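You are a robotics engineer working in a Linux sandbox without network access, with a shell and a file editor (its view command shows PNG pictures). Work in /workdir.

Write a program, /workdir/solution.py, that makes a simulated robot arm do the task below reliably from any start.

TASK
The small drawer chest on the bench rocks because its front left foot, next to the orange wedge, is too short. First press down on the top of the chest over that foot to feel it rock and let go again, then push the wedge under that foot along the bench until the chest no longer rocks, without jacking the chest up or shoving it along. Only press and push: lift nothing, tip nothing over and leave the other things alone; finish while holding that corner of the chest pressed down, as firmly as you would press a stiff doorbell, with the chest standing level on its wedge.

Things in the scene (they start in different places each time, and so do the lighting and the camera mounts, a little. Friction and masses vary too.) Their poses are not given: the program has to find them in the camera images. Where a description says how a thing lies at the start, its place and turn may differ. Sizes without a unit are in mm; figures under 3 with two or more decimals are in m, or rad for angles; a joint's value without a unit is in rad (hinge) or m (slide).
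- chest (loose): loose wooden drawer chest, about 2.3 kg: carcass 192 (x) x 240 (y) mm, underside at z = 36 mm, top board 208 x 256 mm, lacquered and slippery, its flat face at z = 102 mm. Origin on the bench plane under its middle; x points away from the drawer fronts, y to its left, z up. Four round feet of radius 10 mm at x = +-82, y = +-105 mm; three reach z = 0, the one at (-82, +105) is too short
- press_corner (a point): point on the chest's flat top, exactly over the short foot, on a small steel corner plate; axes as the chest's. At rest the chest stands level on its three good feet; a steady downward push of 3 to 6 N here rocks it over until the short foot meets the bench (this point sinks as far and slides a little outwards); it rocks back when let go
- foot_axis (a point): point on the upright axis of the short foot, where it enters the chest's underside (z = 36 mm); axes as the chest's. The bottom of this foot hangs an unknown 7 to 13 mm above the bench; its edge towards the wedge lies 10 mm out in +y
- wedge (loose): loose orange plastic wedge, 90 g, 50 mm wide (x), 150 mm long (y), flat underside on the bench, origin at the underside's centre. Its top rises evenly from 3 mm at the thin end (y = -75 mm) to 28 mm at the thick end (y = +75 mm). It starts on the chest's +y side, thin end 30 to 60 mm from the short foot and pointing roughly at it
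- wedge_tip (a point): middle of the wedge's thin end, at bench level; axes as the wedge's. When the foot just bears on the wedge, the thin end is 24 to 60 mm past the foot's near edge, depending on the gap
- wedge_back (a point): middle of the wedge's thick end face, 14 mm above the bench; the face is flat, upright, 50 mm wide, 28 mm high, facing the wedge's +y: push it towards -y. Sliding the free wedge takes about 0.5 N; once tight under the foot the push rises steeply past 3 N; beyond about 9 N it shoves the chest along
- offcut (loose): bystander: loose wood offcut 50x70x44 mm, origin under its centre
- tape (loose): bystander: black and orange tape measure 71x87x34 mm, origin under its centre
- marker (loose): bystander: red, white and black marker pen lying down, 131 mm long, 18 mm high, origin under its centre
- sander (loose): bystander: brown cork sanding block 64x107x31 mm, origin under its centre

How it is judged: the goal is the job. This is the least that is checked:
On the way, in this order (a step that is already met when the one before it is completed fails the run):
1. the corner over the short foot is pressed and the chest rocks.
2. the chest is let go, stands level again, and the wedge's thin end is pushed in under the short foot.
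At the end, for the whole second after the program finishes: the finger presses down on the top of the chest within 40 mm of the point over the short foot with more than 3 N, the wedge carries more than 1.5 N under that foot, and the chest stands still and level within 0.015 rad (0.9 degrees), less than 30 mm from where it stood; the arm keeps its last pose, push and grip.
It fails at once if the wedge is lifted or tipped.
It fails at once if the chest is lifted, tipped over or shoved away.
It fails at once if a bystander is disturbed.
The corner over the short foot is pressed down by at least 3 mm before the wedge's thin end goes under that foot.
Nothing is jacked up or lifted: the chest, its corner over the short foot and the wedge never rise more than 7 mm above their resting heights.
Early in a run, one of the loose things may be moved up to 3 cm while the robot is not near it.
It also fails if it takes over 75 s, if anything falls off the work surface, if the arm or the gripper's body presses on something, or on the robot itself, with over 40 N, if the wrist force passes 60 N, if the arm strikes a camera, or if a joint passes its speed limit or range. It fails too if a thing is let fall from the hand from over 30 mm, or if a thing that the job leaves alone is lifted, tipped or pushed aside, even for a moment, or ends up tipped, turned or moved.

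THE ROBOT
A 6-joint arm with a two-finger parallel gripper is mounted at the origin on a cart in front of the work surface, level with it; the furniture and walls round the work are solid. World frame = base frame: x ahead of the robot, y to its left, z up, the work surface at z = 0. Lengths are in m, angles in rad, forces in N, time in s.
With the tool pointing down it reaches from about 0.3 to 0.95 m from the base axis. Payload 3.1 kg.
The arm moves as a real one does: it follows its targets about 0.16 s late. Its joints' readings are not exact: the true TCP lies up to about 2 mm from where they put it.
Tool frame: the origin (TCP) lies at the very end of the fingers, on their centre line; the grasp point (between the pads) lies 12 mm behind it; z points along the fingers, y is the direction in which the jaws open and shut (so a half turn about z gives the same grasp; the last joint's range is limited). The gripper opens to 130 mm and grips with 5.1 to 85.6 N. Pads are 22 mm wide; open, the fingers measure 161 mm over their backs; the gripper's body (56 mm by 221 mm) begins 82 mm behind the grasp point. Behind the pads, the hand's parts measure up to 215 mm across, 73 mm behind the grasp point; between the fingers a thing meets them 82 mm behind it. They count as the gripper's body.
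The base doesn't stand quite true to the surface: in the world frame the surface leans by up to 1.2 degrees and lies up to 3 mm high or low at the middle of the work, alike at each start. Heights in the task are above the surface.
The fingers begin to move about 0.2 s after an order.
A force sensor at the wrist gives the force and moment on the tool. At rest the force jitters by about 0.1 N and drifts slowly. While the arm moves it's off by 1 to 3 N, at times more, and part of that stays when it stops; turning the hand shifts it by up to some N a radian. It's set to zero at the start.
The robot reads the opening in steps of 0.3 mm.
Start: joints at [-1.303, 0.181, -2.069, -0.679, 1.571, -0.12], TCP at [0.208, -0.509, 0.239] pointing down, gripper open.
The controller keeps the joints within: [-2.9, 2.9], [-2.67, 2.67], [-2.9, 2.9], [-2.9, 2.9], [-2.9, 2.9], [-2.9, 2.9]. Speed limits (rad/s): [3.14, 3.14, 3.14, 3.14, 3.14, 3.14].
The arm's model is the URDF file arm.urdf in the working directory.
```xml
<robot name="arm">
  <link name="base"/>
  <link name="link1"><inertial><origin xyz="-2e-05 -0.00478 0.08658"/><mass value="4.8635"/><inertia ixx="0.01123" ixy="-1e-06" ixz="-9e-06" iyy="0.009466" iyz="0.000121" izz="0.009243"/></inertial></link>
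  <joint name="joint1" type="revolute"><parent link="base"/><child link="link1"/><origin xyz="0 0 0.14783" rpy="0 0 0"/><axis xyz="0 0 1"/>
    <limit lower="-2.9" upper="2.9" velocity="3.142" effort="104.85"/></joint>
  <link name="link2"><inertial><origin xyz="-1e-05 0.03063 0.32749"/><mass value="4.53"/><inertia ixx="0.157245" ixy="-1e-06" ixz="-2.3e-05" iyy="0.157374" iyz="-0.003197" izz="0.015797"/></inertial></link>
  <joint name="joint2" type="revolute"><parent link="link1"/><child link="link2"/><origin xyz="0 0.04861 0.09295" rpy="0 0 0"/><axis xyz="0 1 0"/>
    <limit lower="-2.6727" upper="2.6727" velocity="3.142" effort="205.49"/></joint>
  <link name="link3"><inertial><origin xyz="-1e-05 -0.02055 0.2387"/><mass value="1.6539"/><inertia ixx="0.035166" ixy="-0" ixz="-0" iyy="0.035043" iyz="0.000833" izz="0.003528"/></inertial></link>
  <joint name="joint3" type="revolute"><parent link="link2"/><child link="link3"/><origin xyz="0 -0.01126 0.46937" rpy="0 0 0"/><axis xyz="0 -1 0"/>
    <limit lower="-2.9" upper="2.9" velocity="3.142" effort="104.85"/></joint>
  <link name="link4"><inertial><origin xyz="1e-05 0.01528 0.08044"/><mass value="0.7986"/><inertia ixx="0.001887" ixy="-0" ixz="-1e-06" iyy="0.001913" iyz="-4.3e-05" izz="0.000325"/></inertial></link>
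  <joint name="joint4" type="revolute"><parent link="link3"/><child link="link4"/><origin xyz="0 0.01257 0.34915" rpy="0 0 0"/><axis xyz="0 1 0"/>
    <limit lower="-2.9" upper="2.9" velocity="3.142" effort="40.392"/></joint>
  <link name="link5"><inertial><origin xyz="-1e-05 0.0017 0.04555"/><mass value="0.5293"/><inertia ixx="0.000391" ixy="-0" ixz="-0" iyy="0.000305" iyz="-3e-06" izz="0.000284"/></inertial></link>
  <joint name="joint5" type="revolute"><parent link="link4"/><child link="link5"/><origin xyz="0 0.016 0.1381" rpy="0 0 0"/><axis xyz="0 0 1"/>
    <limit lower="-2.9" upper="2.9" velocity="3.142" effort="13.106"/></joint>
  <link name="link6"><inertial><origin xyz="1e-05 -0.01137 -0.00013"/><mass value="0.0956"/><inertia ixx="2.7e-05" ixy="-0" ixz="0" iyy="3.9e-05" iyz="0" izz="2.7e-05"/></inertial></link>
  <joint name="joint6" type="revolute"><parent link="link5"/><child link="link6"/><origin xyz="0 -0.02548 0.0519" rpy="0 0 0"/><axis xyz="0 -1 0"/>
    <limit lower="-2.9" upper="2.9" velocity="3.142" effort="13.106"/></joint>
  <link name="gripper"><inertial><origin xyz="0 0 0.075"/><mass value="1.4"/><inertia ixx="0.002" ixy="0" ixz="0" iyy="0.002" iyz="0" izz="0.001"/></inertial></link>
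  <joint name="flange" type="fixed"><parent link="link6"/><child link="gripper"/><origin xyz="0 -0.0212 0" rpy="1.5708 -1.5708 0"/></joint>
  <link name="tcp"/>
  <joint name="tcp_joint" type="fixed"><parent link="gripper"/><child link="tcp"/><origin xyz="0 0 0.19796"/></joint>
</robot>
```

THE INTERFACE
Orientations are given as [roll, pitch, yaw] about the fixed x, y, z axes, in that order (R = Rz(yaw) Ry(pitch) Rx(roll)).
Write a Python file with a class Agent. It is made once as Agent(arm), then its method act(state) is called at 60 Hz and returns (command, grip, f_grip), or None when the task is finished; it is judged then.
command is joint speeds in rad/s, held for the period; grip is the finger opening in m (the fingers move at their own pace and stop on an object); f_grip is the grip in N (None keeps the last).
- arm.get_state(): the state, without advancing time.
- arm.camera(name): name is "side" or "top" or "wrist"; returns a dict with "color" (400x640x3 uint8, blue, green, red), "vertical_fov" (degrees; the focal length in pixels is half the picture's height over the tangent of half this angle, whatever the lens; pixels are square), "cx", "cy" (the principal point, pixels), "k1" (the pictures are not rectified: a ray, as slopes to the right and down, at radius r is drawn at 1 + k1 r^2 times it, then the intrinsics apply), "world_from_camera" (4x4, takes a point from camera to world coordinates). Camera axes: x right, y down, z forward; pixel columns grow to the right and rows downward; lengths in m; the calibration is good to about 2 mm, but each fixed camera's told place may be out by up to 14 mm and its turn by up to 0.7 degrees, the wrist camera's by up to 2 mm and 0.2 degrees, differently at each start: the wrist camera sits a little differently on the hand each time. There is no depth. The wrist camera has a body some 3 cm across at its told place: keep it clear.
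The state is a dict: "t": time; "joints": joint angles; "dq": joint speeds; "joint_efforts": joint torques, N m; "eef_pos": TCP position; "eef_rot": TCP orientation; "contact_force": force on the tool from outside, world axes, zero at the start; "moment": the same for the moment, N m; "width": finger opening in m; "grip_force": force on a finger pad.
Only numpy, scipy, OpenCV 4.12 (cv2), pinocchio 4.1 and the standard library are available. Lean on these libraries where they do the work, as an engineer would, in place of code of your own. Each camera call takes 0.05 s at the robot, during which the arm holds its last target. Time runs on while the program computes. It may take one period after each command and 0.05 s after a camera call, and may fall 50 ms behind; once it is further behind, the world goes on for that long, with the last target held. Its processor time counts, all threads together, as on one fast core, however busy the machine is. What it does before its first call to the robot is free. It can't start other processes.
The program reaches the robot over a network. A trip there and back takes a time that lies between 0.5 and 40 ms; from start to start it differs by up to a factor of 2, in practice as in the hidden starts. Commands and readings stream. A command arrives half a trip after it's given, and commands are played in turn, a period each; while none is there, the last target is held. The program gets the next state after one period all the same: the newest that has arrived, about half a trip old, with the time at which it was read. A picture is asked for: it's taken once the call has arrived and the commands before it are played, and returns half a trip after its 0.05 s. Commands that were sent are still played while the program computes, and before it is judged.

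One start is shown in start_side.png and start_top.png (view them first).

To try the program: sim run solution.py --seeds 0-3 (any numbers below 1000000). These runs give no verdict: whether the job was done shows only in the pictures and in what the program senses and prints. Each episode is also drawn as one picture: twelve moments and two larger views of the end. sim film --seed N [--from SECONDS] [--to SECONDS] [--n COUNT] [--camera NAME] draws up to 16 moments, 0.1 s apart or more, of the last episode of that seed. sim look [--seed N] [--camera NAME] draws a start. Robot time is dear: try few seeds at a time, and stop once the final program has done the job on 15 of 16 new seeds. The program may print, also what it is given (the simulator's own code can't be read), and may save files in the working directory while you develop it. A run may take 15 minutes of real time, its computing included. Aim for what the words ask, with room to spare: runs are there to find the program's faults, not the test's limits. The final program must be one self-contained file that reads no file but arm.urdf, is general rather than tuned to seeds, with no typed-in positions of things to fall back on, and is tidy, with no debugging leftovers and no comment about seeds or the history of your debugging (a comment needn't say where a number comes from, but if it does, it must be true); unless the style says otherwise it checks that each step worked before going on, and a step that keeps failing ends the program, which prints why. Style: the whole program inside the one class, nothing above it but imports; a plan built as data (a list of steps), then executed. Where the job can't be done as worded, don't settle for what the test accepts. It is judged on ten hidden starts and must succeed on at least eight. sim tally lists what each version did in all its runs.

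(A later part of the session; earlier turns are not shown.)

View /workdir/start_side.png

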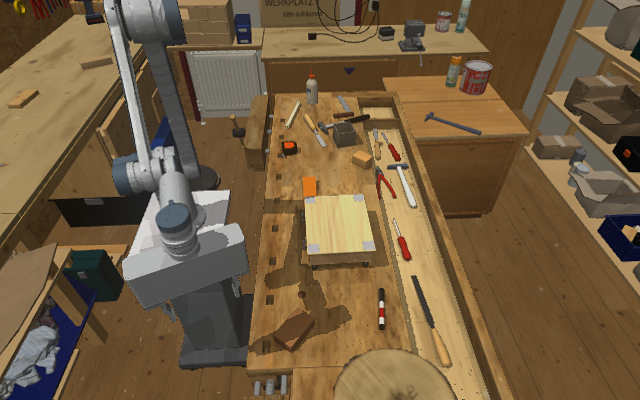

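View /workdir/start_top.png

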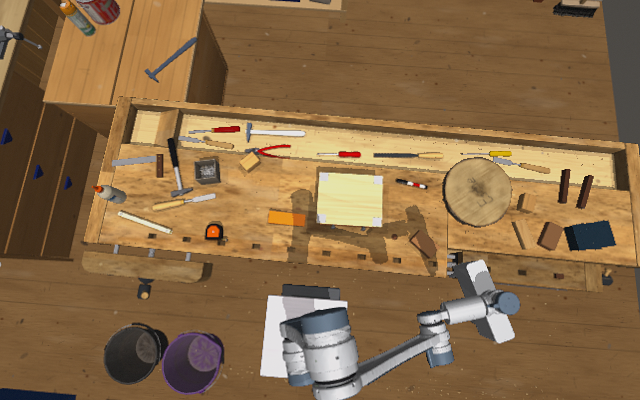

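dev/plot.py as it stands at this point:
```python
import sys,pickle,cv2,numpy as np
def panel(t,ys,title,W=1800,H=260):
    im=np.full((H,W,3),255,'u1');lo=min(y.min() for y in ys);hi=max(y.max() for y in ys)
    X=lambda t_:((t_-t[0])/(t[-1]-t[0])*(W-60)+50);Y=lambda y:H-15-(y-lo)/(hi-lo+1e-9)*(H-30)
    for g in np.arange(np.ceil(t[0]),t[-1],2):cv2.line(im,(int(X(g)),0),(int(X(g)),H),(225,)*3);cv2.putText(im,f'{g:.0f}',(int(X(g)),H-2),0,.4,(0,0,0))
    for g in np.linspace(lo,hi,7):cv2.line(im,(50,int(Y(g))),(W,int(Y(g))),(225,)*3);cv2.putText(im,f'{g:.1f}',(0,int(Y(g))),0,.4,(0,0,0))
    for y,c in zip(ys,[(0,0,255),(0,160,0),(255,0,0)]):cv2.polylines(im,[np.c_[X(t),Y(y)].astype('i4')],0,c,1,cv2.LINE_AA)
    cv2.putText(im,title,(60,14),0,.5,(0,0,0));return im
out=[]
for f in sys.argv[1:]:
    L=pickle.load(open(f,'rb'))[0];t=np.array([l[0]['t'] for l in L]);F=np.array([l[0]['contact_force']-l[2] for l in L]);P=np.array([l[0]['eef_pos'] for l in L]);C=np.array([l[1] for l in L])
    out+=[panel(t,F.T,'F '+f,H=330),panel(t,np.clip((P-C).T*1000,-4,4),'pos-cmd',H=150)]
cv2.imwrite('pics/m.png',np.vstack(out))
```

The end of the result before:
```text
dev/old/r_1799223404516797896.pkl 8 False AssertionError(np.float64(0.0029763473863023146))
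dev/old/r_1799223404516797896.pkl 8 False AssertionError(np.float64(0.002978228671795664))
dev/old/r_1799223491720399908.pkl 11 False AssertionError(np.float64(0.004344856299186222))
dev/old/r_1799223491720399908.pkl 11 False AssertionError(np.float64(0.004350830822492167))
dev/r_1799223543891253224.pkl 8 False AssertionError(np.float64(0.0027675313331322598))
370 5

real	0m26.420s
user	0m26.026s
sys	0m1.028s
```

```bash
cd /workdir; cat solution.py
```

```text
from collections import deque

import cv2
import numpy as np
import pinocchio as pin
from scipy.ndimage import map_coordinates
from scipy.optimize import least_squares


class Agent:
    """Rocks a chest, pushes a wedge under its short foot and holds that corner down.

    Poses of things are [x, y, z, roll, pitch, yaw]. The hand always points down; its
    "turn" is the yaw of the thing it works on, and the jaws open along that thing's x.
    Whatever takes time is a generator that yields one joint speed command per period.
    """

    class StepFailed(Exception):
        """A step's check did not pass."""

    # Step, what it is for, tries allowed and, when it fails, how to get clear and where to resume.
    PLAN = [
        ("sight_chest", "find the chest from above", 3, "rise", "sight_chest"),
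        ("survey_chest", "measure the chest with the wrist camera", 3, "park", "sight_chest"),
        ("rock_chest", "press the corner, feel it rock and let go", 2, "rise", "survey_chest"),
        ("see_chest_level", "see the chest standing level again", 2, "rise", "survey_chest"),
        ("survey_wedge", "find the wedge", 3, "rise", "survey_wedge"),
        ("lead_wedge", "steer the thin end in under the foot", 3, "back_off", "survey_wedge"),
        ("seat_wedge", "push the wedge until it is tight", 2, "back_off", "survey_wedge"),
        ("feel_corner", "find the corner at its resting height", 1, "rise", None),
        ("hold_corner", "hold the corner down without the chest rocking", 3, "rise", "survey_wedge"),
    ]

    DT = 1 / 60
    TIME_LIMIT = 73.0
    MAX_JOINT_SPEED = 2.4
    DOWN = np.array([0.0, 0.0, -1.0])

    # Chest, in its own frame.
    TOP = 0.102
    BOARD_HALF = np.array([0.104, 0.128])
    PLATE_CENTRE = np.array([0.084, 0.108])
    PLATE_HALF = 0.017
    CORNER = np.array([-0.082, 0.105, TOP])
    FOOT = np.array([-0.082, 0.105, 0.0])
    FOOT_RADIUS = 0.010
    OUTWARDS = np.array([-0.788, 0.616, 0.0])  # square to the diagonal it rocks about
    ROCK_LEVER = 0.129                         # from that diagonal to the short foot

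    # Wedge, in its own frame.
    WEDGE_HALF = np.array([0.025, 0.075])
    WEDGE_THIN = 0.003
    WEDGE_SLOPE = 0.025 / 0.150
    WEDGE_PIVOT = 0.020                        # y of its centre of mass

    # Hand.
    OPEN = 0.13
    PUSH_OPENING = 0.024                       # both fingers bear on the thick end
    FINGER_HALF = 0.011
    PUSH_HEIGHT = 0.011
    CAMERA_AHEAD = 0.071
    CLEAR_ROWS = 285                           # the gripper's body hides the rows below
    TRAVEL_HEIGHT = 0.15

    # Forces.
    TOUCH_FORCE = 1.5
    PRESS_FORCE = 9.0
    TIGHT_FORCE = 3.0
    GUARD_FORCE = 6.0
    MAX_FORCE = 30.0
    GRIP_FORCE = 20.0
    FORCE_GAIN = np.array([5e-4, 5e-4, 2e-4])  # m/s per N; the arm is softer sideways

    def __init__(self, arm):
        self.arm = arm
        self.model = pin.buildModelFromUrdf("arm.urdf")
        self.data = self.model.createData()
        self.tcp = self.model.getFrameId("tcp")
        self.plate_edges = self.make_plate_edges()
        self.wedge_edges = self.make_wedge_edges()
        self.state = self.joint_target = self.parking = None
        self.forces = deque(maxlen=15)
        self.force_zero = np.zeros(3)
        self.sag = np.zeros(3)                 # target minus reading of the TCP at rest
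        self.opening = self.OPEN
        self.chest = self.wedge = None
        self.rest_height = None                # of the corner, as felt
        self.gap = None                        # under the short foot, as felt
        self.program = self.execute(self.PLAN)

    def act(self, state):
        self.state = state
        if self.joint_target is None:
            self.joint_target = np.array(state["joints"])
            self.parking = self.hand()
        self.forces.append(np.array(state["contact_force"]))
        if state["t"] > self.TIME_LIMIT:
            print("Stopped: out of time.")
            return None
        if np.linalg.norm(self.force()) > self.MAX_FORCE:
            print("Stopped: the hand ran into something.")
            return None
        speeds = next(self.program, None)
        return None if speeds is None else (speeds, self.opening, self.GRIP_FORCE)

    def execute(self, plan):
        names = [step[0] for step in plan]
        failures = dict.fromkeys(names, 0)
        index = 0
        while index < len(plan):
            name, purpose, tries, retreat, resume = plan[index]
            try:
                outcome = yield from getattr(self, name)()
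                print(f"{self.state['t']:5.1f} s  {name}: {outcome}")
                index += 1
            except self.StepFailed as why:
                print(f"{self.state['t']:5.1f} s  {name} failed: {why}")
                failures[name] += 1
                yield from getattr(self, retreat)()
                if failures[name] == tries:
                    print(f"Stopped: could not {purpose}: {why}.")
                    return
                index = names.index(resume)

    def require(self, condition, why):
        if not condition:
            raise self.StepFailed(why)

    # ------------------------------------------------------------------ steps

    def sight_chest(self):
        yield from self.wait(0.2)
        view = self.take_view("top")
        middle_of_reach = np.array([0.6, 0, 0, 0, 0, 0])
        pose = self.search(view, self.plate_edges, middle_of_reach, (0.3, 0.45, 0.7), 0.010)
        self.chest = self.refine(view, self.plate_edges, pose, "chest")
        return self.describe_chest()

    def survey_chest(self):
        """Fit all six degrees of freedom, which also gives the bench's height and lean."""
        above = self.place(self.chest, [0, self.CAMERA_AHEAD - 0.03, 0.35])
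        yield from self.travel(above, self.chest[5], self.OPEN)
        view = self.take_view("wrist")
        pose = self.search(view, self.plate_edges, self.chest, (0.06, 0.06, 0.3), 0.006)
        pose = self.refine(view, self.plate_edges, pose, "chest", free=range(6))
        self.require(abs(pose[2]) < 0.015 and np.hypot(*pose[3:5]) < 0.05, "the chest does not look level")
        self.chest = pose
        return self.describe_chest()

    def rock_chest(self):
        """The fingers follow the corner's arc, down and outwards, so as not to drag the chest."""
        yield from self.look_at_corner()
        yield from self.touch_corner(self.place(self.chest, self.CORNER)[2] + 0.008, 0.004)
        self.rest_height = self.state["eef_pos"][2]
        arc = self.rotation(self.chest) @ self.OUTWARDS * self.TOP / self.ROCK_LEVER + self.DOWN
        touch, turn = self.hand()
        landed = yield from self.creep(arc, 0.005, 0.020, lambda: self.force()[2] > self.PRESS_FORCE)
        yield from self.wait(0.4)
        self.gap = self.corner_sink()
        yield from self.move(touch - 0.002 * arc, turn, 0.012)
        self.require(landed, "the corner gave way without the foot meeting the bench")
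        self.require(self.gap > 0.004, f"the corner sank only {self.gap * 1000:.1f} mm")
        return f"the corner sank {self.gap * 1000:.1f} mm"

    def see_chest_level(self):
        """A chest that stayed rocked over would show its corner some 8 mm further out."""
        before = self.place(self.chest, self.CORNER)
        yield from self.look_at_corner()
        shift = np.linalg.norm(self.place(self.chest, self.CORNER) - before)
        self.require(shift < 0.004, f"the corner is {shift * 1000:.1f} mm from where it was")
        return f"the corner is back within {shift * 1000:.1f} mm"

    def survey_wedge(self):
        """Search beside the foot, and look again if the camera was not right above the wedge."""
        if self.wedge is None:
            self.wedge = np.r_[self.place(self.chest, self.FOOT + [0, 0.125, 0]), self.chest[3:]]
        for _ in range(2):
            expected = self.wedge
            above = self.place(expected, [0, self.CAMERA_AHEAD - 0.05, 0.27])
            yield from self.travel(above, expected[5], self.OPEN)
            view = self.take_view("wrist")
            self.track_chest(view)
            self.track_wedge(view, (0.06, 0.06, 0.6))
            if np.linalg.norm(self.wedge[:2] - expected[:2]) < 0.025:
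                break
        return self.describe_wedge()

    def lead_wedge(self):
        """Push in short legs, looking after each, to a little short of where the foot will bear."""
        behind = self.push_point(self.wedge, clearance=0.012)
        yield from self.travel(behind + [0, 0, 0.045], self.wedge[5], self.PUSH_OPENING)
        self.tare()
        yield from self.move(behind, self.wedge[5], 0.04, self.GUARD_FORCE)
        goal = max(self.bearing_depth() - 0.014, 0.012)
        for _ in range(9):
            aside, past = self.foot_on_wedge()
            if past > goal - 0.005:
                self.require(abs(aside) < self.WEDGE_HALF[0] - self.FOOT_RADIUS, self.describe_wedge())
                return self.describe_wedge()
            target = self.steer(min(goal - past, 0.025))
            off_centre = np.clip(self.within(self.wedge, self.hand()[0])[0], -0.004, 0.004)
            yield from self.move(self.push_point(target, off_centre), target[5], 0.03, self.GUARD_FORCE)
            yield from self.wait(0.35)
            self.wedge = target
            self.track_wedge(self.take_view("wrist"), (0.02, 0.02, 0.2))
        raise self.StepFailed("the wedge does not follow the fingers")

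    def seat_wedge(self):
        """Creep on until the push rises, but never far past the depth that fills the gap."""
        ahead = self.rotation(self.wedge) @ [0, -1, 0]
        yield from self.wait(0.3)
        self.tare()
        start = np.array(self.state["eef_pos"])
        slack = (self.push_point(self.wedge) - start) @ ahead
        stroke = slack + self.bearing_depth() + 0.012 - self.foot_on_wedge()[1]
        yield from self.creep(ahead, 0.004, stroke, lambda: -self.force() @ ahead > self.TIGHT_FORCE)
        yield from self.wait(0.2)
        push = -self.force() @ ahead
        self.wedge[:3] += ahead * ((self.state["eef_pos"] - start) @ ahead - slack)
        self.track_wedge(self.take_view("wrist"), (0.01, 0.01, 0.1))
        aside, past = self.foot_on_wedge()
        self.require(abs(aside) < self.WEDGE_HALF[0] - self.FOOT_RADIUS / 2 and past > self.bearing_depth() - 0.015,
                     f"{self.describe_wedge()}, not the {self.bearing_depth() * 1000:.0f} mm needed")
        yield from self.back_off()
        return f"last push {push:.1f} N, {self.describe_wedge()}"

    def feel_corner(self):
        yield from self.look_at_corner()
        yield from self.touch_corner(self.rest_height + 0.005, 0.002)
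        sink = self.corner_sink()
        self.require(sink > -0.002, f"it is jacked up by {-sink * 1000:.1f} mm")
        return f"{-sink * 1000:+.1f} mm from its resting height"

    def hold_corner(self):
        """Servo the force to a straight downward press, then keep still and check that it lasts."""
        position, turn = self.hand()
        for _ in range(round(3.5 / self.DT)):
            position += self.FORCE_GAIN * (self.force() + self.PRESS_FORCE * self.DOWN) * self.DT
            yield self.command(position, turn)
        yield from self.wait(0.7)
        press, sink = self.force()[2], self.corner_sink()
        outcome = f"pressing with {press:.1f} N, the corner {-sink * 1000:+.1f} mm from its resting height"
        if sink > 0.001 or press < self.PRESS_FORCE - 2.5:
            filled = self.WEDGE_THIN + self.WEDGE_SLOPE * self.foot_on_wedge()[1]
            self.gap = max(self.gap, filled + sink)
            raise self.StepFailed(f"it still gives: {outcome}")
        return outcome

    # --------------------------------------------------------- parts of steps

    def look_at_corner(self):
        yield from self.travel(self.place(self.chest, self.CORNER + [0, 0, 0.08]), self.chest[5], self.OPEN)
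        self.track_chest(self.take_view("wrist"))

    def touch_corner(self, height, speed):
        """Shut the fingers at this height over the corner and go down until they meet it."""
        self.opening = 0.0
        yield from self.move(np.r_[self.place(self.chest, self.CORNER)[:2], height], self.chest[5], 0.07)
        yield from self.wait(0.6)
        self.require(self.state["width"] < 0.004, "the fingers did not shut")
        self.tare()
        met = yield from self.creep(self.DOWN, speed, 0.018, lambda: self.force()[2] > self.TOUCH_FORCE)
        self.require(met, "the fingers did not meet the chest")

    def corner_sink(self):
        """How far the fingertips are below the corner's resting height."""
        return self.rest_height - self.state["eef_pos"][2]

    def back_off(self):
        """Draw back from the wedge's thick end: rising along it could lift the wedge."""
        position, turn = self.hand()
        yield from self.move(position + self.rotation(self.wedge) @ [0, 0.01, 0], turn, 0.03)
        yield from self.wait(0.3)

    def describe_chest(self):
        return f"chest at ({self.chest[0]:.3f}, {self.chest[1]:.3f}) m, turned {self.chest[5]:.2f} rad"

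    def describe_wedge(self):
        aside, past = self.foot_on_wedge()
        return f"foot {aside * 1000:.0f} mm off the wedge's line, thin end {past * 1000:.0f} mm past it"

    def push_point(self, wedge, off_centre=0.0, clearance=0.0):
        """Where the TCP is when the fingers' sides lie against the thick end."""
        return self.place(wedge, [off_centre, self.WEDGE_HALF[1] + self.FINGER_HALF + clearance, self.PUSH_HEIGHT])

    def foot_on_wedge(self):
        """How far the foot is off the wedge's line, and the thin end past its near edge."""
        foot = self.within(self.wedge, self.place(self.chest, self.FOOT))
        return foot[0], foot[1] + self.FOOT_RADIUS + self.WEDGE_HALF[1]

    def bearing_depth(self):
        """How far past the foot's edge the thin end must go to fill the gap that was felt."""
        return (self.gap - self.WEDGE_THIN) / self.WEDGE_SLOPE

    def steer(self, distance, radius=0.1):
        """The wedge's pose after a push along an arc that turns it towards the foot."""
        pivot = self.place(self.wedge, [0, self.WEDGE_PIVOT, 0])
        to_foot = (self.place(self.chest, self.FOOT) - pivot) @ self.rotation(self.wedge)
        turn = np.clip(np.arctan2(to_foot[0], -to_foot[1]), -distance / radius, distance / radius)
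        pose = self.wedge.copy()
        pose[5] += turn / 2
        pivot += self.rotation(pose) @ [0, -distance, 0]
        pose[5] += turn / 2
        pose[:3] = pivot - self.rotation(pose) @ [0, self.WEDGE_PIVOT, 0]
        return pose

    # ----------------------------------------------------------------- motion

    def force(self):
        """The force on the tool since the last tare; the median drops single spikes."""
        return np.median(list(self.forces)[-5:], axis=0) - self.force_zero

    def tare(self):
        self.force_zero = np.median(self.forces, axis=0)

    def forward(self, joints):
        pin.framesForwardKinematics(self.model, self.data, joints)
        return self.data.oMf[self.tcp].copy()

    def hand(self):
        """The position and turn that the hand has been sent to."""
        pose = self.forward(self.joint_target)
        return pose.translation - self.sag, np.arctan2(pose.rotation[0, 0], -pose.rotation[1, 0])

    def command(self, position, turn):
        """Joint speeds that take the arm's target to this pose within one period."""
        rotation = pin.rpy.rpyToMatrix(np.pi, 0.0, turn - np.pi / 2)
        joints = self.joint_target.copy()
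        for _ in range(3):
            pose = self.forward(joints)
            error = np.r_[position + self.sag - pose.translation, pin.log3(rotation @ pose.rotation.T)]
            jacobian = pin.computeFrameJacobian(self.model, self.data, joints, self.tcp, pin.LOCAL_WORLD_ALIGNED)
            joints += np.linalg.solve(jacobian, error)
        self.require(np.all(np.abs(joints) < self.model.upperPositionLimit - 0.05), "the pose is out of reach")
        speeds = (joints - self.joint_target) / self.DT
        speeds /= max(1.0, np.abs(speeds).max() / self.MAX_JOINT_SPEED)
        self.joint_target = self.joint_target + speeds * self.DT
        return speeds

    def wait(self, seconds):
        for _ in range(round(seconds / self.DT)):
            yield np.zeros(6)

    def move(self, position, turn, speed, guard=np.inf):
        """A smooth straight move at this mean speed; fails if the force passes the guard."""
        start, start_turn = self.hand()
        distance = np.linalg.norm(position - start)
        seconds = max(distance / speed, 2.2 * np.sqrt(distance), abs(turn - start_turn) / 0.8, 0.3)
        for u in np.linspace(0, 1, round(seconds / self.DT) + 1)[1:]:
            self.require(np.linalg.norm(self.force()) < guard, "the fingers met unexpected resistance")
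            s = u ** 3 * (10 - 15 * u + 6 * u ** 2)
            yield self.command(start + s * (position - start), start_turn + s * (turn - start_turn))

    def creep(self, direction, speed, distance, done):
        """A slow steady move until done(); returns whether that happened within the distance."""
        start, turn = self.hand()
        for s in np.arange(0, distance, speed * self.DT):
            if done():
                return True
            yield self.command(start + s * direction, turn)
        return False

    def rise(self):
        position, turn = self.hand()
        if position[2] < self.TRAVEL_HEIGHT - 0.001:
            yield from self.move(np.r_[position[:2], self.TRAVEL_HEIGHT], turn, 0.2)

    def park(self):
        yield from self.travel(*self.parking, self.OPEN)

    def travel(self, position, turn, opening):
        """Cross above the things' height, come to rest and note the arm's sag there."""
        yield from self.rise()
        self.opening = opening
        if position[2] < self.TRAVEL_HEIGHT:
            yield from self.move(np.r_[position[:2], self.TRAVEL_HEIGHT], turn, 0.3)
        yield from self.move(position, turn, 0.3)
        yield from self.wait(0.6)
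        self.sag = self.forward(self.joint_target).translation - self.state["eef_pos"]

    # ----------------------------------------------------------------- vision

    @staticmethod
    def rotation(pose):
        return pin.rpy.rpyToMatrix(*pose[3:])

    def place(self, pose, points):
        return np.asarray(points) @ self.rotation(pose).T + pose[:3]

    def within(self, pose, points):
        return (points - pose[:3]) @ self.rotation(pose)

    @staticmethod
    def outline(half, along_x, along_y):
        """Points round a rectangle about the origin, with their outward normals."""
        points, normals = [], []
        for side in (-1, 1):
            for u in np.linspace(-0.7, 0.7, along_x):
                points.append([u * half[0], side * half[1], 0])
                normals.append([0, side, 0])
            for u in np.linspace(-0.8, 0.8, along_y):
                points.append([side * half[0], u * half[1], 0])
                normals.append([side, 0, 0])
        return np.array(points), np.array(normals, float)

    def make_plate_edges(self):
        """Edge points of the grey corner plates; normals point to the more colourful side."""
        points, normals = self.outline([self.PLATE_HALF] * 2, 5, 5)
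        centres = [np.r_[self.PLATE_CENTRE * [i, j], self.TOP] for i in (-1, 1) for j in (-1, 1)]
        return np.vstack([points + centre for centre in centres]), np.vstack([normals] * 4)

    def make_wedge_edges(self):
        """Edge points of the wedge's top; normals point to the more colourful side."""
        points, normals = self.outline(self.WEDGE_HALF, 14, 20)
        points[:, 2] = self.WEDGE_THIN + self.WEDGE_SLOPE * (points[:, 1] + self.WEDGE_HALF[1])
        return points, -normals

    def take_view(self, name):
        """A picture reduced to its colour saturation, which shadows change little."""
        view = self.arm.camera(name)
        saturation = cv2.cvtColor(view["color"], cv2.COLOR_BGR2HSV)[..., 1].astype(np.float32)
        view["saturation"] = cv2.GaussianBlur(saturation, (0, 0), 0.7)
        view["rows"] = self.CLEAR_ROWS if name == "wrist" else len(saturation)
        return view

    @staticmethod
    def project(view, points):
        frame = np.asarray(view["world_from_camera"])
        local = (points - frame[:3, 3]) @ frame[:3, :3]
        slopes = local[..., :2] / local[..., 2:]
        slopes *= 1 + view["k1"] * np.sum(slopes ** 2, axis=-1, keepdims=True)
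        focal = len(view["color"]) / 2 / np.tan(np.radians(view["vertical_fov"]) / 2)
        return focal * slopes + [view["cx"], view["cy"]]

    @staticmethod
    def sample(view, pixels):
        """Saturation at these pixels; NaN outside the clear part of the picture."""
        return map_coordinates(view["saturation"][:view["rows"]], np.moveaxis(pixels[..., ::-1], -1, 0),
                               order=1, cval=np.nan)

    def search(self, view, edges, guess, span, step, stride=5):
        """The (x, y, yaw) within +-span of the guess whose edges show the most contrast."""
        points, normals = (part[stride // 2::stride] for part in edges)
        probes = np.stack([points - step * normals, points + step * normals])
        grid = np.meshgrid(*(np.arange(-half, half + step / 2, step) for half in span[:2]), [0.0])
        shifts = np.stack(grid, axis=-1).reshape(-1, 3)
        candidates = []
        for turn in np.arange(-span[2], span[2] + 1e-9, step / 0.14):
            pose = guess + [0, 0, 0, 0, 0, turn]
            pale, vivid = self.sample(view, self.project(view, self.place(pose, probes)[:, :, None] + shifts))
            contrast = np.tanh((vivid - pale) / 40)
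            in_view = np.sum(~np.isnan(contrast), axis=0)
            scores = np.nansum(contrast, axis=0) / np.maximum(in_view, len(points) / 2)
            pose[:3] += shifts[scores.argmax()]
            candidates.append((scores.max(), pose))
        return max(candidates, key=lambda candidate: candidate[0])[1]

    def refine(self, view, edges, pose, name, free=(0, 1, 5)):
        """Fit the free parts of the pose to the saturation steps next to the model's edges."""
        points, normals = edges
        pose, free = pose.copy(), list(free)
        for reach in (0.010, 0.005, 0.003):
            offsets = np.linspace(-reach, reach, 41)
            lines = self.project(view, self.place(pose, points[:, None] + normals[:, None] * offsets[:, None]))
            across = lines[:, -1] - lines[:, 0]
            across /= np.linalg.norm(across, axis=1, keepdims=True)
            rise = self.sample(view, lines + across[:, None]) - self.sample(view, lines - across[:, None])
            visible = ~np.isnan(rise).any(axis=1)
            found = visible & (np.nan_to_num(rise).max(axis=1) > 8)
            self.require(found.sum() >= 20, f"the {name} is not in view")
            weights = np.maximum(rise[found] - 0.7 * rise[found].max(axis=1, keepdims=True), 0)[..., None]
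            seen = (lines[found] * weights).sum(axis=1) / weights.sum(axis=1)

            def misfit(values):
                trial = pose.copy()
                trial[free] = values
                return np.sum((self.project(view, self.place(trial, points[found])) - seen) * across[found], axis=1)

            fit = least_squares(misfit, pose[free], loss="cauchy", f_scale=reach * 150, x_scale=0.01, max_nfev=25)
            pose[free] = fit.x
        matched = normals[found][np.abs(fit.fun) < 1.5]
        share = len(matched) / visible.sum()
        self.require(share > 0.6, f"only {share:.0%} of the {name}'s edges match the picture")
        self.require(np.abs(matched[:, :2]).sum(axis=0).min() >= 4, f"the {name}'s edges match one way only")
        return pose

    def track_chest(self, view):
        pose = self.search(view, self.plate_edges, self.chest, (0.04, 0.04, 0.2), 0.005)
        self.chest = self.refine(view, self.plate_edges, pose, "chest")

    def track_wedge(self, view, span):
        pose = self.search(view, self.unhidden_wedge_edges(view, self.wedge), self.wedge, span, 0.004, stride=2)
        self.wedge = self.refine(view, self.unhidden_wedge_edges(view, pose), pose, "wedge")

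    def unhidden_wedge_edges(self, view, pose):
        """The wedge's edge points whose sight lines pass clear of the chest's top board."""
        points, normals = self.wedge_edges
        eye = self.within(self.chest, np.asarray(view["world_from_camera"])[:3, 3])
        edge = self.within(self.chest, self.place(pose, points))
        at_top = edge + (eye - edge) * (self.TOP - edge[:, 2:]) / (eye[2] - edge[:, 2:])
        clear = np.any(np.abs(at_top[:, :2]) > self.BOARD_HALF + 0.005, axis=1)
        return points[clear], normals[clear]
```

```bash
cd /workdir; sim run solution.py --seeds 200-207 > dev/a.txt; grep -E "^seed.*ran|peaks|fail|Stop|rock_|survey_w|seat_|feel_|hold_|rror" dev/a.txt | sed 's/(forces.*limit)//'
```

```text
seed 200: ran (41.19 s, 0.47 s of it while the program computed)
  peaks : {'wrist_N': 15.35, 'joint_speed': 0.56}
     12.9 s  rock_chest: the corner sank 10.1 mm
     15.9 s  survey_wedge: foot 16 mm off the wedge's line, thin end -46 mm past it
     29.2 s  seat_wedge: last push 3.0 N, foot -2 mm off the wedge's line, thin end 48 mm past it
     35.7 s  feel_corner: +0.1 mm from its resting height
     39.9 s  hold_corner: pressing with 8.5 N, the corner -0.2 mm from its resting height
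seed 201: ran (40.93 s, 0.43 s of it while the program computed)
  peaks : {'wrist_N': 13.12, 'joint_speed': 0.49}
     12.7 s  rock_chest: the corner sank 10.6 mm
     15.8 s  survey_wedge: foot -15 mm off the wedge's line, thin end -35 mm past it
     28.9 s  seat_wedge: last push 4.7 N, foot -1 mm off the wedge's line, thin end 51 mm past it
     35.4 s  feel_corner: +0.1 mm from its resting height
     39.6 s  hold_corner: pressing with 8.4 N, the corner -0.1 mm from its resting height
seed 202: ran (40.44 s, 0.51 s of it while the program computed)
  peaks : {'wrist_N': 13.89, 'joint_speed': 0.47}
     12.0 s  rock_chest: the corner sank 8.5 mm
     15.1 s  survey_wedge: foot 12 mm off the wedge's line, thin end -48 mm past it
     28.4 s  seat_wedge: last push 4.2 N, foot -1 mm off the wedge's line, thin end 39 mm past it
     34.9 s  feel_corner: +0.1 mm from its resting height
     39.1 s  hold_corner: pressing with 8.3 N, the corner -0.1 mm from its resting height
seed 203: ran (40.0 s, 0.46 s of it while the program computed)
  peaks : {'wrist_N': 14.79, 'joint_speed': 0.52}
     12.0 s  rock_chest: the corner sank 8.7 mm
     15.0 s  survey_wedge: foot -17 mm off the wedge's line, thin end -49 mm past it
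     28.0 s  seat_wedge: last push 4.5 N, foot -2 mm off the wedge's line, thin end 38 mm past it
     34.5 s  feel_corner: +0.1 mm from its resting height
     38.7 s  hold_corner: pressing with 8.2 N, the corner -0.2 mm from its resting height
seed 204: ran (38.53 s, 0.47 s of it while the program computed)
  peaks : {'wrist_N': 15.74, 'joint_speed': 0.55}
     12.1 s  rock_chest: the corner sank 6.9 mm
     15.1 s  survey_wedge: foot -11 mm off the wedge's line, thin end -32 mm past it
     26.5 s  seat_wedge: last push 5.2 N, foot -2 mm off the wedge's line, thin end 29 mm past it
     33.0 s  feel_corner: +0.1 mm from its resting height
     37.2 s  hold_corner: pressing with 8.3 N, the corner -0.1 mm from its resting height
seed 205: ran (40.42 s, 0.46 s of it while the program computed)
  peaks : {'wrist_N': 14.62, 'joint_speed': 0.54}
     12.3 s  rock_chest: the corner sank 9.0 mm
     15.4 s  survey_wedge: foot 11 mm off the wedge's line, thin end -44 mm past it
     28.4 s  seat_wedge: last push 5.2 N, foot -1 mm off the wedge's line, thin end 43 mm past it
     34.9 s  feel_corner: +0.1 mm from its resting height
     39.1 s  hold_corner: pressing with 8.4 N, the corner -0.1 mm from its resting height
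seed 206: ran (42.11 s, 0.46 s of it while the program computed)
  peaks : {'wrist_N': 15.61, 'joint_speed': 0.54}
     12.8 s  rock_chest: the corner sank 11.8 mm
     15.8 s  survey_wedge: foot 2 mm off the wedge's line, thin end -57 mm past it
     30.2 s  seat_wedge: last push 4.5 N, foot -2 mm off the wedge's line, thin end 59 mm past it
     36.6 s  feel_corner: +0.1 mm from its resting height
     40.8 s  hold_corner: pressing with 8.5 N, the corner -0.1 mm from its resting height
seed 207: ran (41.93 s, 0.46 s of it while the program computed)
  peaks : {'wrist_N': 13.8, 'joint_speed': 0.52}
     12.8 s  rock_chest: the corner sank 11.2 mm
     15.8 s  survey_wedge: foot -7 mm off the wedge's line, thin end -56 mm past it
     30.0 s  seat_wedge: last push 3.8 N, foot -1 mm off the wedge's line, thin end 56 mm past it
     36.4 s  feel_corner: +0.1 mm from its resting height
     40.6 s  hold_corner: pressing with 8.5 N, the corner -0.1 mm from its resting height
```

```bash
cd /workdir; sim run solution.py --seeds 208-215 > dev/b.txt; grep -E "^seed.*ran|peaks|fail|Stop|rock_|survey_w|seat_|feel_|hold_|rror" dev/b.txt | sed 's/(forces.*limit)//'; grep -h see_chest dev/a.txt dev/b.txt | awk '{print $9}' | xargs; sim tally; python3 -c "
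import cv2,glob,numpy as np
o=[]
for s in range(200,216):
    im=cv2.imread(sorted(glob.glob(f'pics/film_*_{s}.png'))[-1]); e=im[790:990,720:1120].copy(); a=cv2.resize(im[40:200,110:230],(150,200)); b=cv2.resize(im[490:650,1010:1130],(150,200))
    cv2.putText(e,str(s),(5,20),0,.7,(255,255,255),2); o.append(np.hstack([a,b,e]))
o+=[o[0]*0]*2
cv2.imwrite('pics/m.png',np.vstack([np.hstack(o[k:k+3]) for k in range(0,18,3)]))"
```

View /workdir/pics/m.png

```text
seed 208: ran (42.87 s, 0.47 s of it while the program computed)
  peaks : {'wrist_N': 12.97, 'joint_speed': 0.48}
     13.4 s  rock_chest: the corner sank 12.0 mm
     16.4 s  survey_wedge: foot 4 mm off the wedge's line, thin end -57 mm past it
     30.8 s  seat_wedge: last push 4.3 N, foot -1 mm off the wedge's line, thin end 60 mm past it
     37.4 s  feel_corner: +0.0 mm from its resting height
     41.6 s  hold_corner: pressing with 8.3 N, the corner -0.1 mm from its resting height
seed 209: ran (39.97 s, 0.45 s of it while the program computed)
  peaks : {'wrist_N': 16.29, 'joint_speed': 0.58}
     12.1 s  rock_chest: the corner sank 7.6 mm
     15.1 s  survey_wedge: foot 11 mm off the wedge's line, thin end -54 mm past it
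     28.0 s  seat_wedge: last push 4.8 N, foot -2 mm off the wedge's line, thin end 32 mm past it
     34.5 s  feel_corner: +0.1 mm from its resting height
     38.7 s  hold_corner: pressing with 8.5 N, the corner -0.1 mm from its resting height
seed 210: ran (39.05 s, 0.48 s of it while the program computed)
  peaks : {'wrist_N': 14.37, 'joint_speed': 0.5}
     11.3 s  rock_chest: the corner sank 7.0 mm
     14.3 s  survey_wedge: foot -14 mm off the wedge's line, thin end -43 mm past it
     27.1 s  seat_wedge: last push 5.7 N, foot -1 mm off the wedge's line, thin end 27 mm past it
     33.5 s  feel_corner: +0.1 mm from its resting height
     37.8 s  hold_corner: pressing with 8.5 N, the corner -0.1 mm from its resting height
seed 211: ran (40.93 s, 0.47 s of it while the program computed)
  peaks : {'wrist_N': 13.48, 'joint_speed': 0.49}
     12.5 s  rock_chest: the corner sank 8.6 mm
     15.5 s  survey_wedge: foot 7 mm off the wedge's line, thin end -59 mm past it
     28.9 s  seat_wedge: last push 3.1 N, foot -1 mm off the wedge's line, thin end 40 mm past it
     35.4 s  feel_corner: +0.1 mm from its resting height
     39.6 s  hold_corner: pressing with 8.4 N, the corner -0.1 mm from its resting height
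seed 212: ran (41.19 s, 0.47 s of it while the program computed)
  peaks : {'wrist_N': 13.66, 'joint_speed': 0.48}
     12.2 s  rock_chest: the corner sank 7.9 mm
     15.2 s  survey_wedge: foot 18 mm off the wedge's line, thin end -60 mm past it
     29.2 s  seat_wedge: last push 3.1 N, foot -0 mm off the wedge's line, thin end 36 mm past it
     35.7 s  feel_corner: +0.1 mm from its resting height
     39.9 s  hold_corner: pressing with 8.5 N, the corner -0.1 mm from its resting height
seed 213: ran (41.13 s, 0.45 s of it while the program computed)
  peaks : {'wrist_N': 14.28, 'joint_speed': 0.52}
     12.3 s  rock_chest: the corner sank 9.1 mm
     15.3 s  survey_wedge: foot 4 mm off the wedge's line, thin end -58 mm past it
     29.2 s  seat_wedge: last push 3.8 N, foot -1 mm off the wedge's line, thin end 40 mm past it
     35.6 s  feel_corner: +0.1 mm from its resting height
     39.8 s  hold_corner: pressing with 8.5 N, the corner -0.1 mm from its resting height
seed 214: ran (41.79 s, 0.48 s of it while the program computed)
  peaks : {'wrist_N': 14.07, 'joint_speed': 0.46}
     12.0 s  rock_chest: the corner sank 9.4 mm
     15.1 s  survey_wedge: foot -6 mm off the wedge's line, thin end -61 mm past it
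     29.8 s  seat_wedge: last push 4.2 N, foot -0 mm off the wedge's line, thin end 44 mm past it
     36.3 s  feel_corner: +0.1 mm from its resting height
     40.5 s  hold_corner: pressing with 8.3 N, the corner -0.1 mm from its resting height
seed 215: ran (40.98 s, 0.45 s of it while the program computed)
  peaks : {'wrist_N': 13.9, 'joint_speed': 0.46}
     12.5 s  rock_chest: the corner sank 9.7 mm
     15.5 s  survey_wedge: foot -5 mm off the wedge's line, thin end -45 mm past it
     29.0 s  seat_wedge: last push 4.1 N, foot -0 mm off the wedge's line, thin end 48 mm past it
     35.5 s  feel_corner: +0.1 mm from its resting height
     39.7 s  hold_corner: pressing with 8.3 N, the corner -0.1 mm from its resting height
0.1 0.3 0.1 0.1 1.6 0.1 0.1 0.1 0.0 0.1 0.1 0.1 0.0 0.1 0.4 0.2
version 1, dev/p0.py: 1 runs, on seeds 1; peak wrist force 0 N, highest fall 0 mm, largest shift of a thing to be left alone 0 mm
version 2, dev/p1.py: 5 runs, on seeds 1-5; peak wrist force 2 N, highest fall 0 mm, largest shift of a thing to be left alone 0 mm
version 3, dev/dbg.py: 2 runs, on seeds 1-2; peak wrist force 15 N, highest fall 0 mm, largest shift of a thing to be left alone 0 mm
version 4, dev/dbg.py: 4 runs, on seeds 3-6; peak wrist force 16 N, highest fall 0 mm, largest shift of a thing to be left alone 0 mm
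version 5, dev/fault.py: 2 runs, on seeds 7-8; peak wrist force 14 N, highest fall 0 mm, largest shift of a thing to be left alone 1 mm
version 6, dev/fault2.py: 1 runs, on seeds 7; peak wrist force 14 N, highest fall 0 mm, largest shift of a thing to be left alone 1 mm
version 7, solution.py: 8 runs, on seeds 100-107; peak wrist force 16 N, highest fall 0 mm, largest shift of a thing to be left alone 2 mm
version 8, solution.py as it stands: 16 runs, on seeds 200-215; peak wrist force 16 N, highest fall 0 mm, largest shift of a thing to be left alone 1 mm
```

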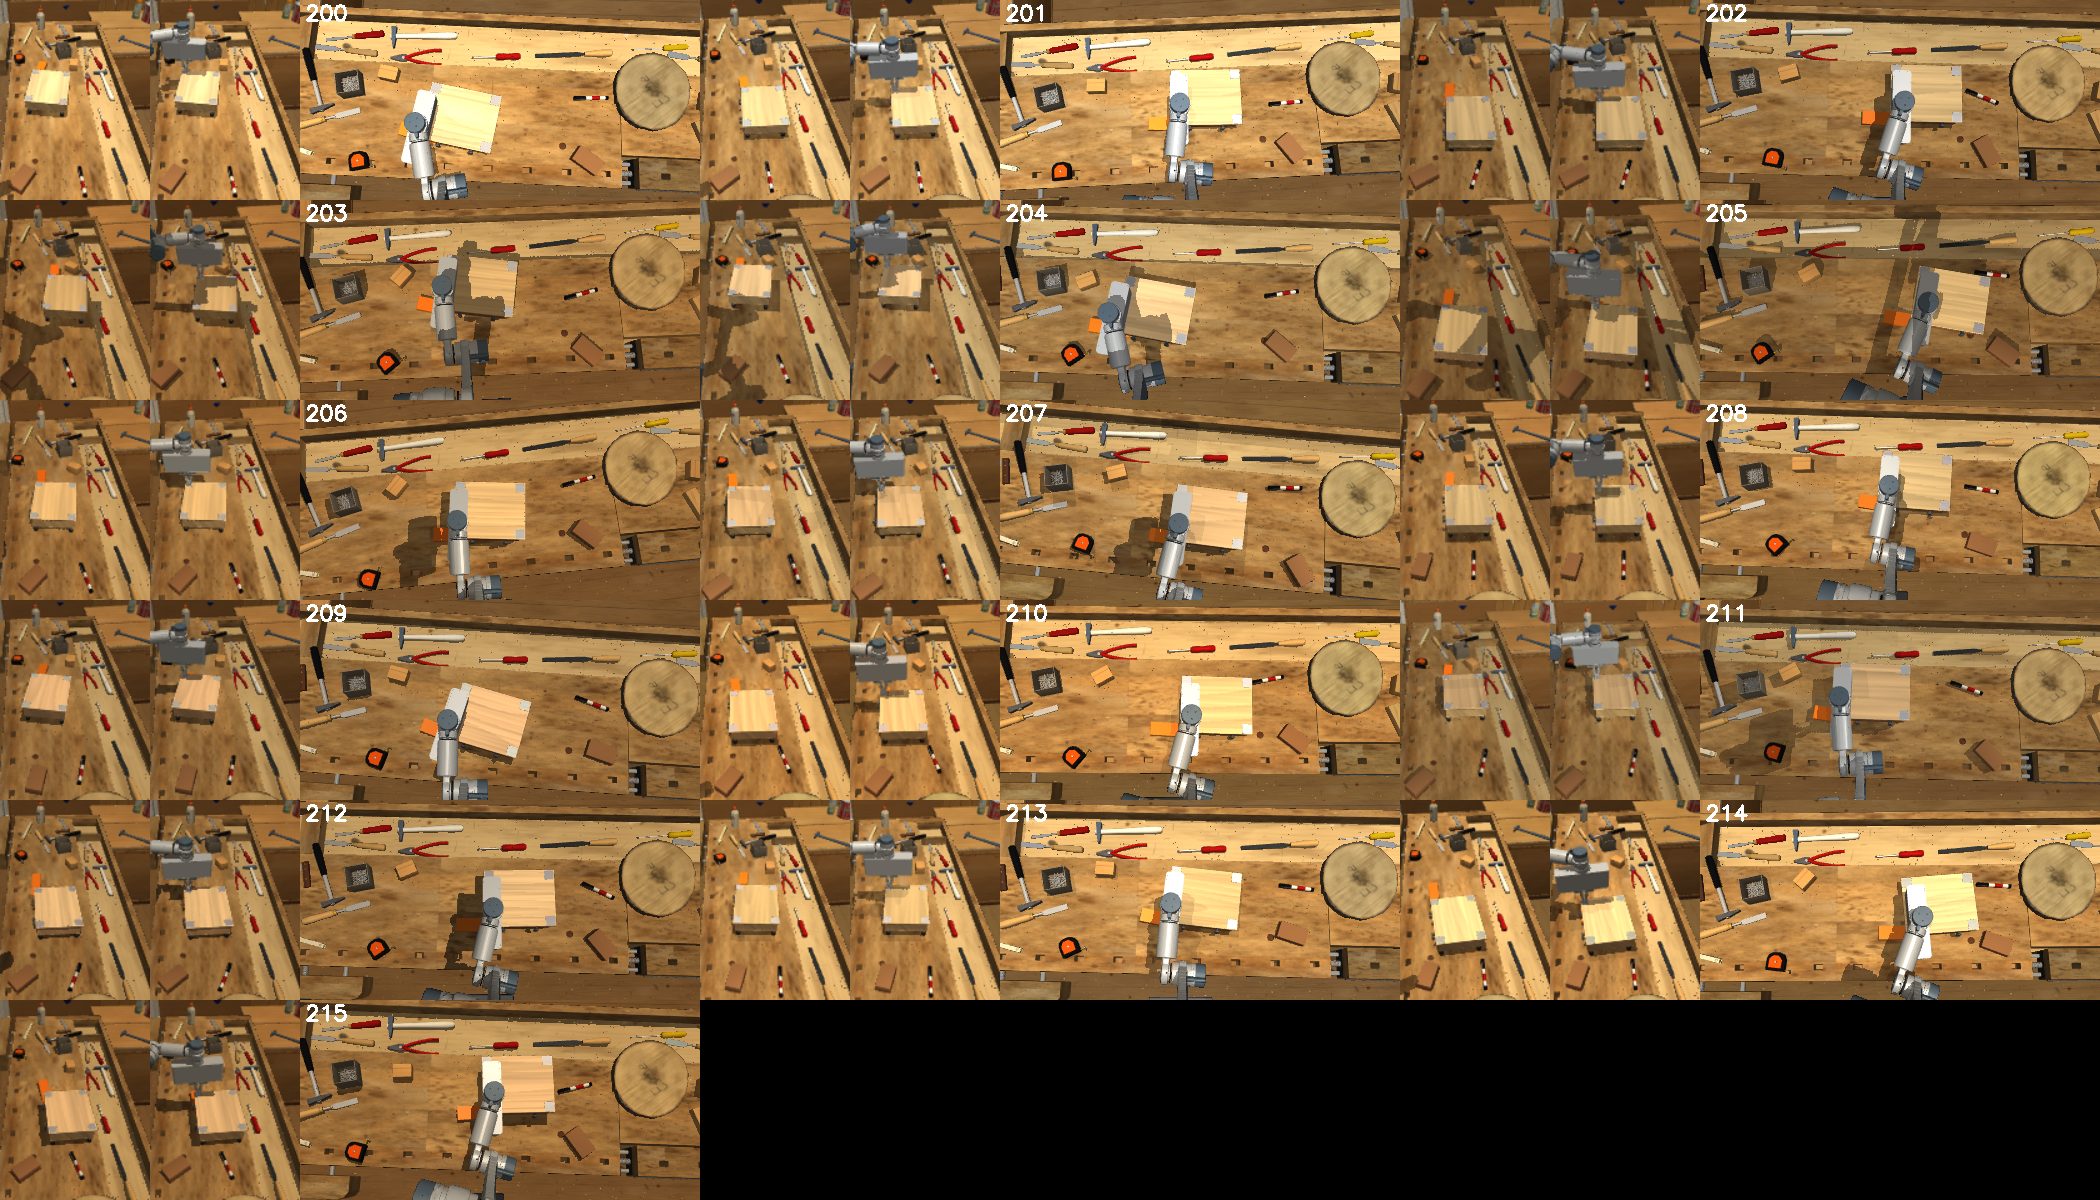

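```bash
cd /workdir; for s in 7 100 101 102 103 104 105 106 107; do sim film --seed $s --from 0 --to 38 --n 4 --camera top; done > dev/f.txt; python3 -c "
import cv2,numpy as np
o=[]
for l in open('dev/f.txt'):
    im=cv2.imread(l.split()[-1]);h,w=im.shape[0]//2,im.shape[1]//2
    a,b=im[:h,:w],im[h:,w:]
    d=cv2.absdiff(a,b);x=cv2.addWeighted(a,.25,d,4,0)[110:330,100:520];cv2.putText(x,l.split('_')[-1][:-5],(5,20),0,.6,(255,255,255),1);o.append(cv2.resize(x,None,fx=1.5,fy=1.5))
cv2.imwrite('pics/m.png',np.vstack([np.hstack(o[k:k+3]) for k in (0,3,6)]))"
```

View /workdir/pics/m.png

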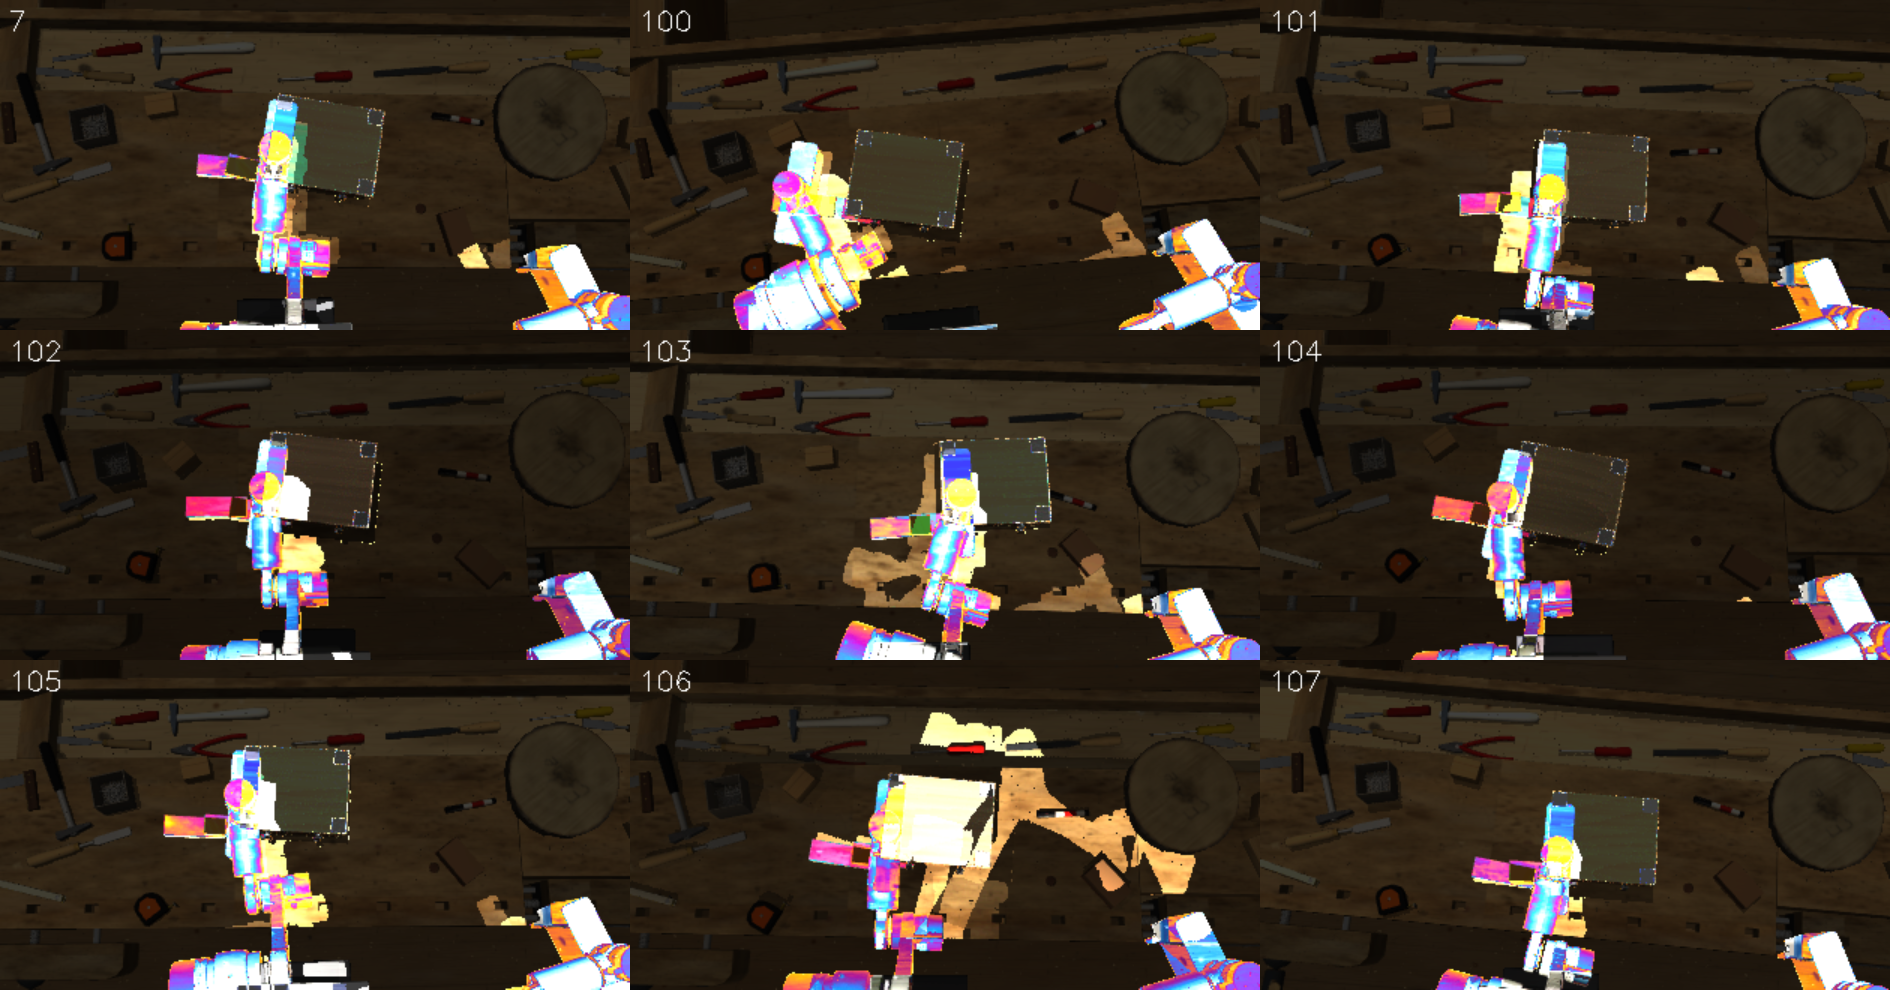

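```bash
cd /workdir; rm -rf dev __pycache__; ls; sim tally | tail -1
```

```text
arm.urdf
pics
solution.py
start_side.png
start_top.png
version 8, solution.py as it stands: 16 runs, on seeds 200-215; peak wrist force 16 N, highest fall 0 mm, largest shift of a thing to be left alone 1 mm
```

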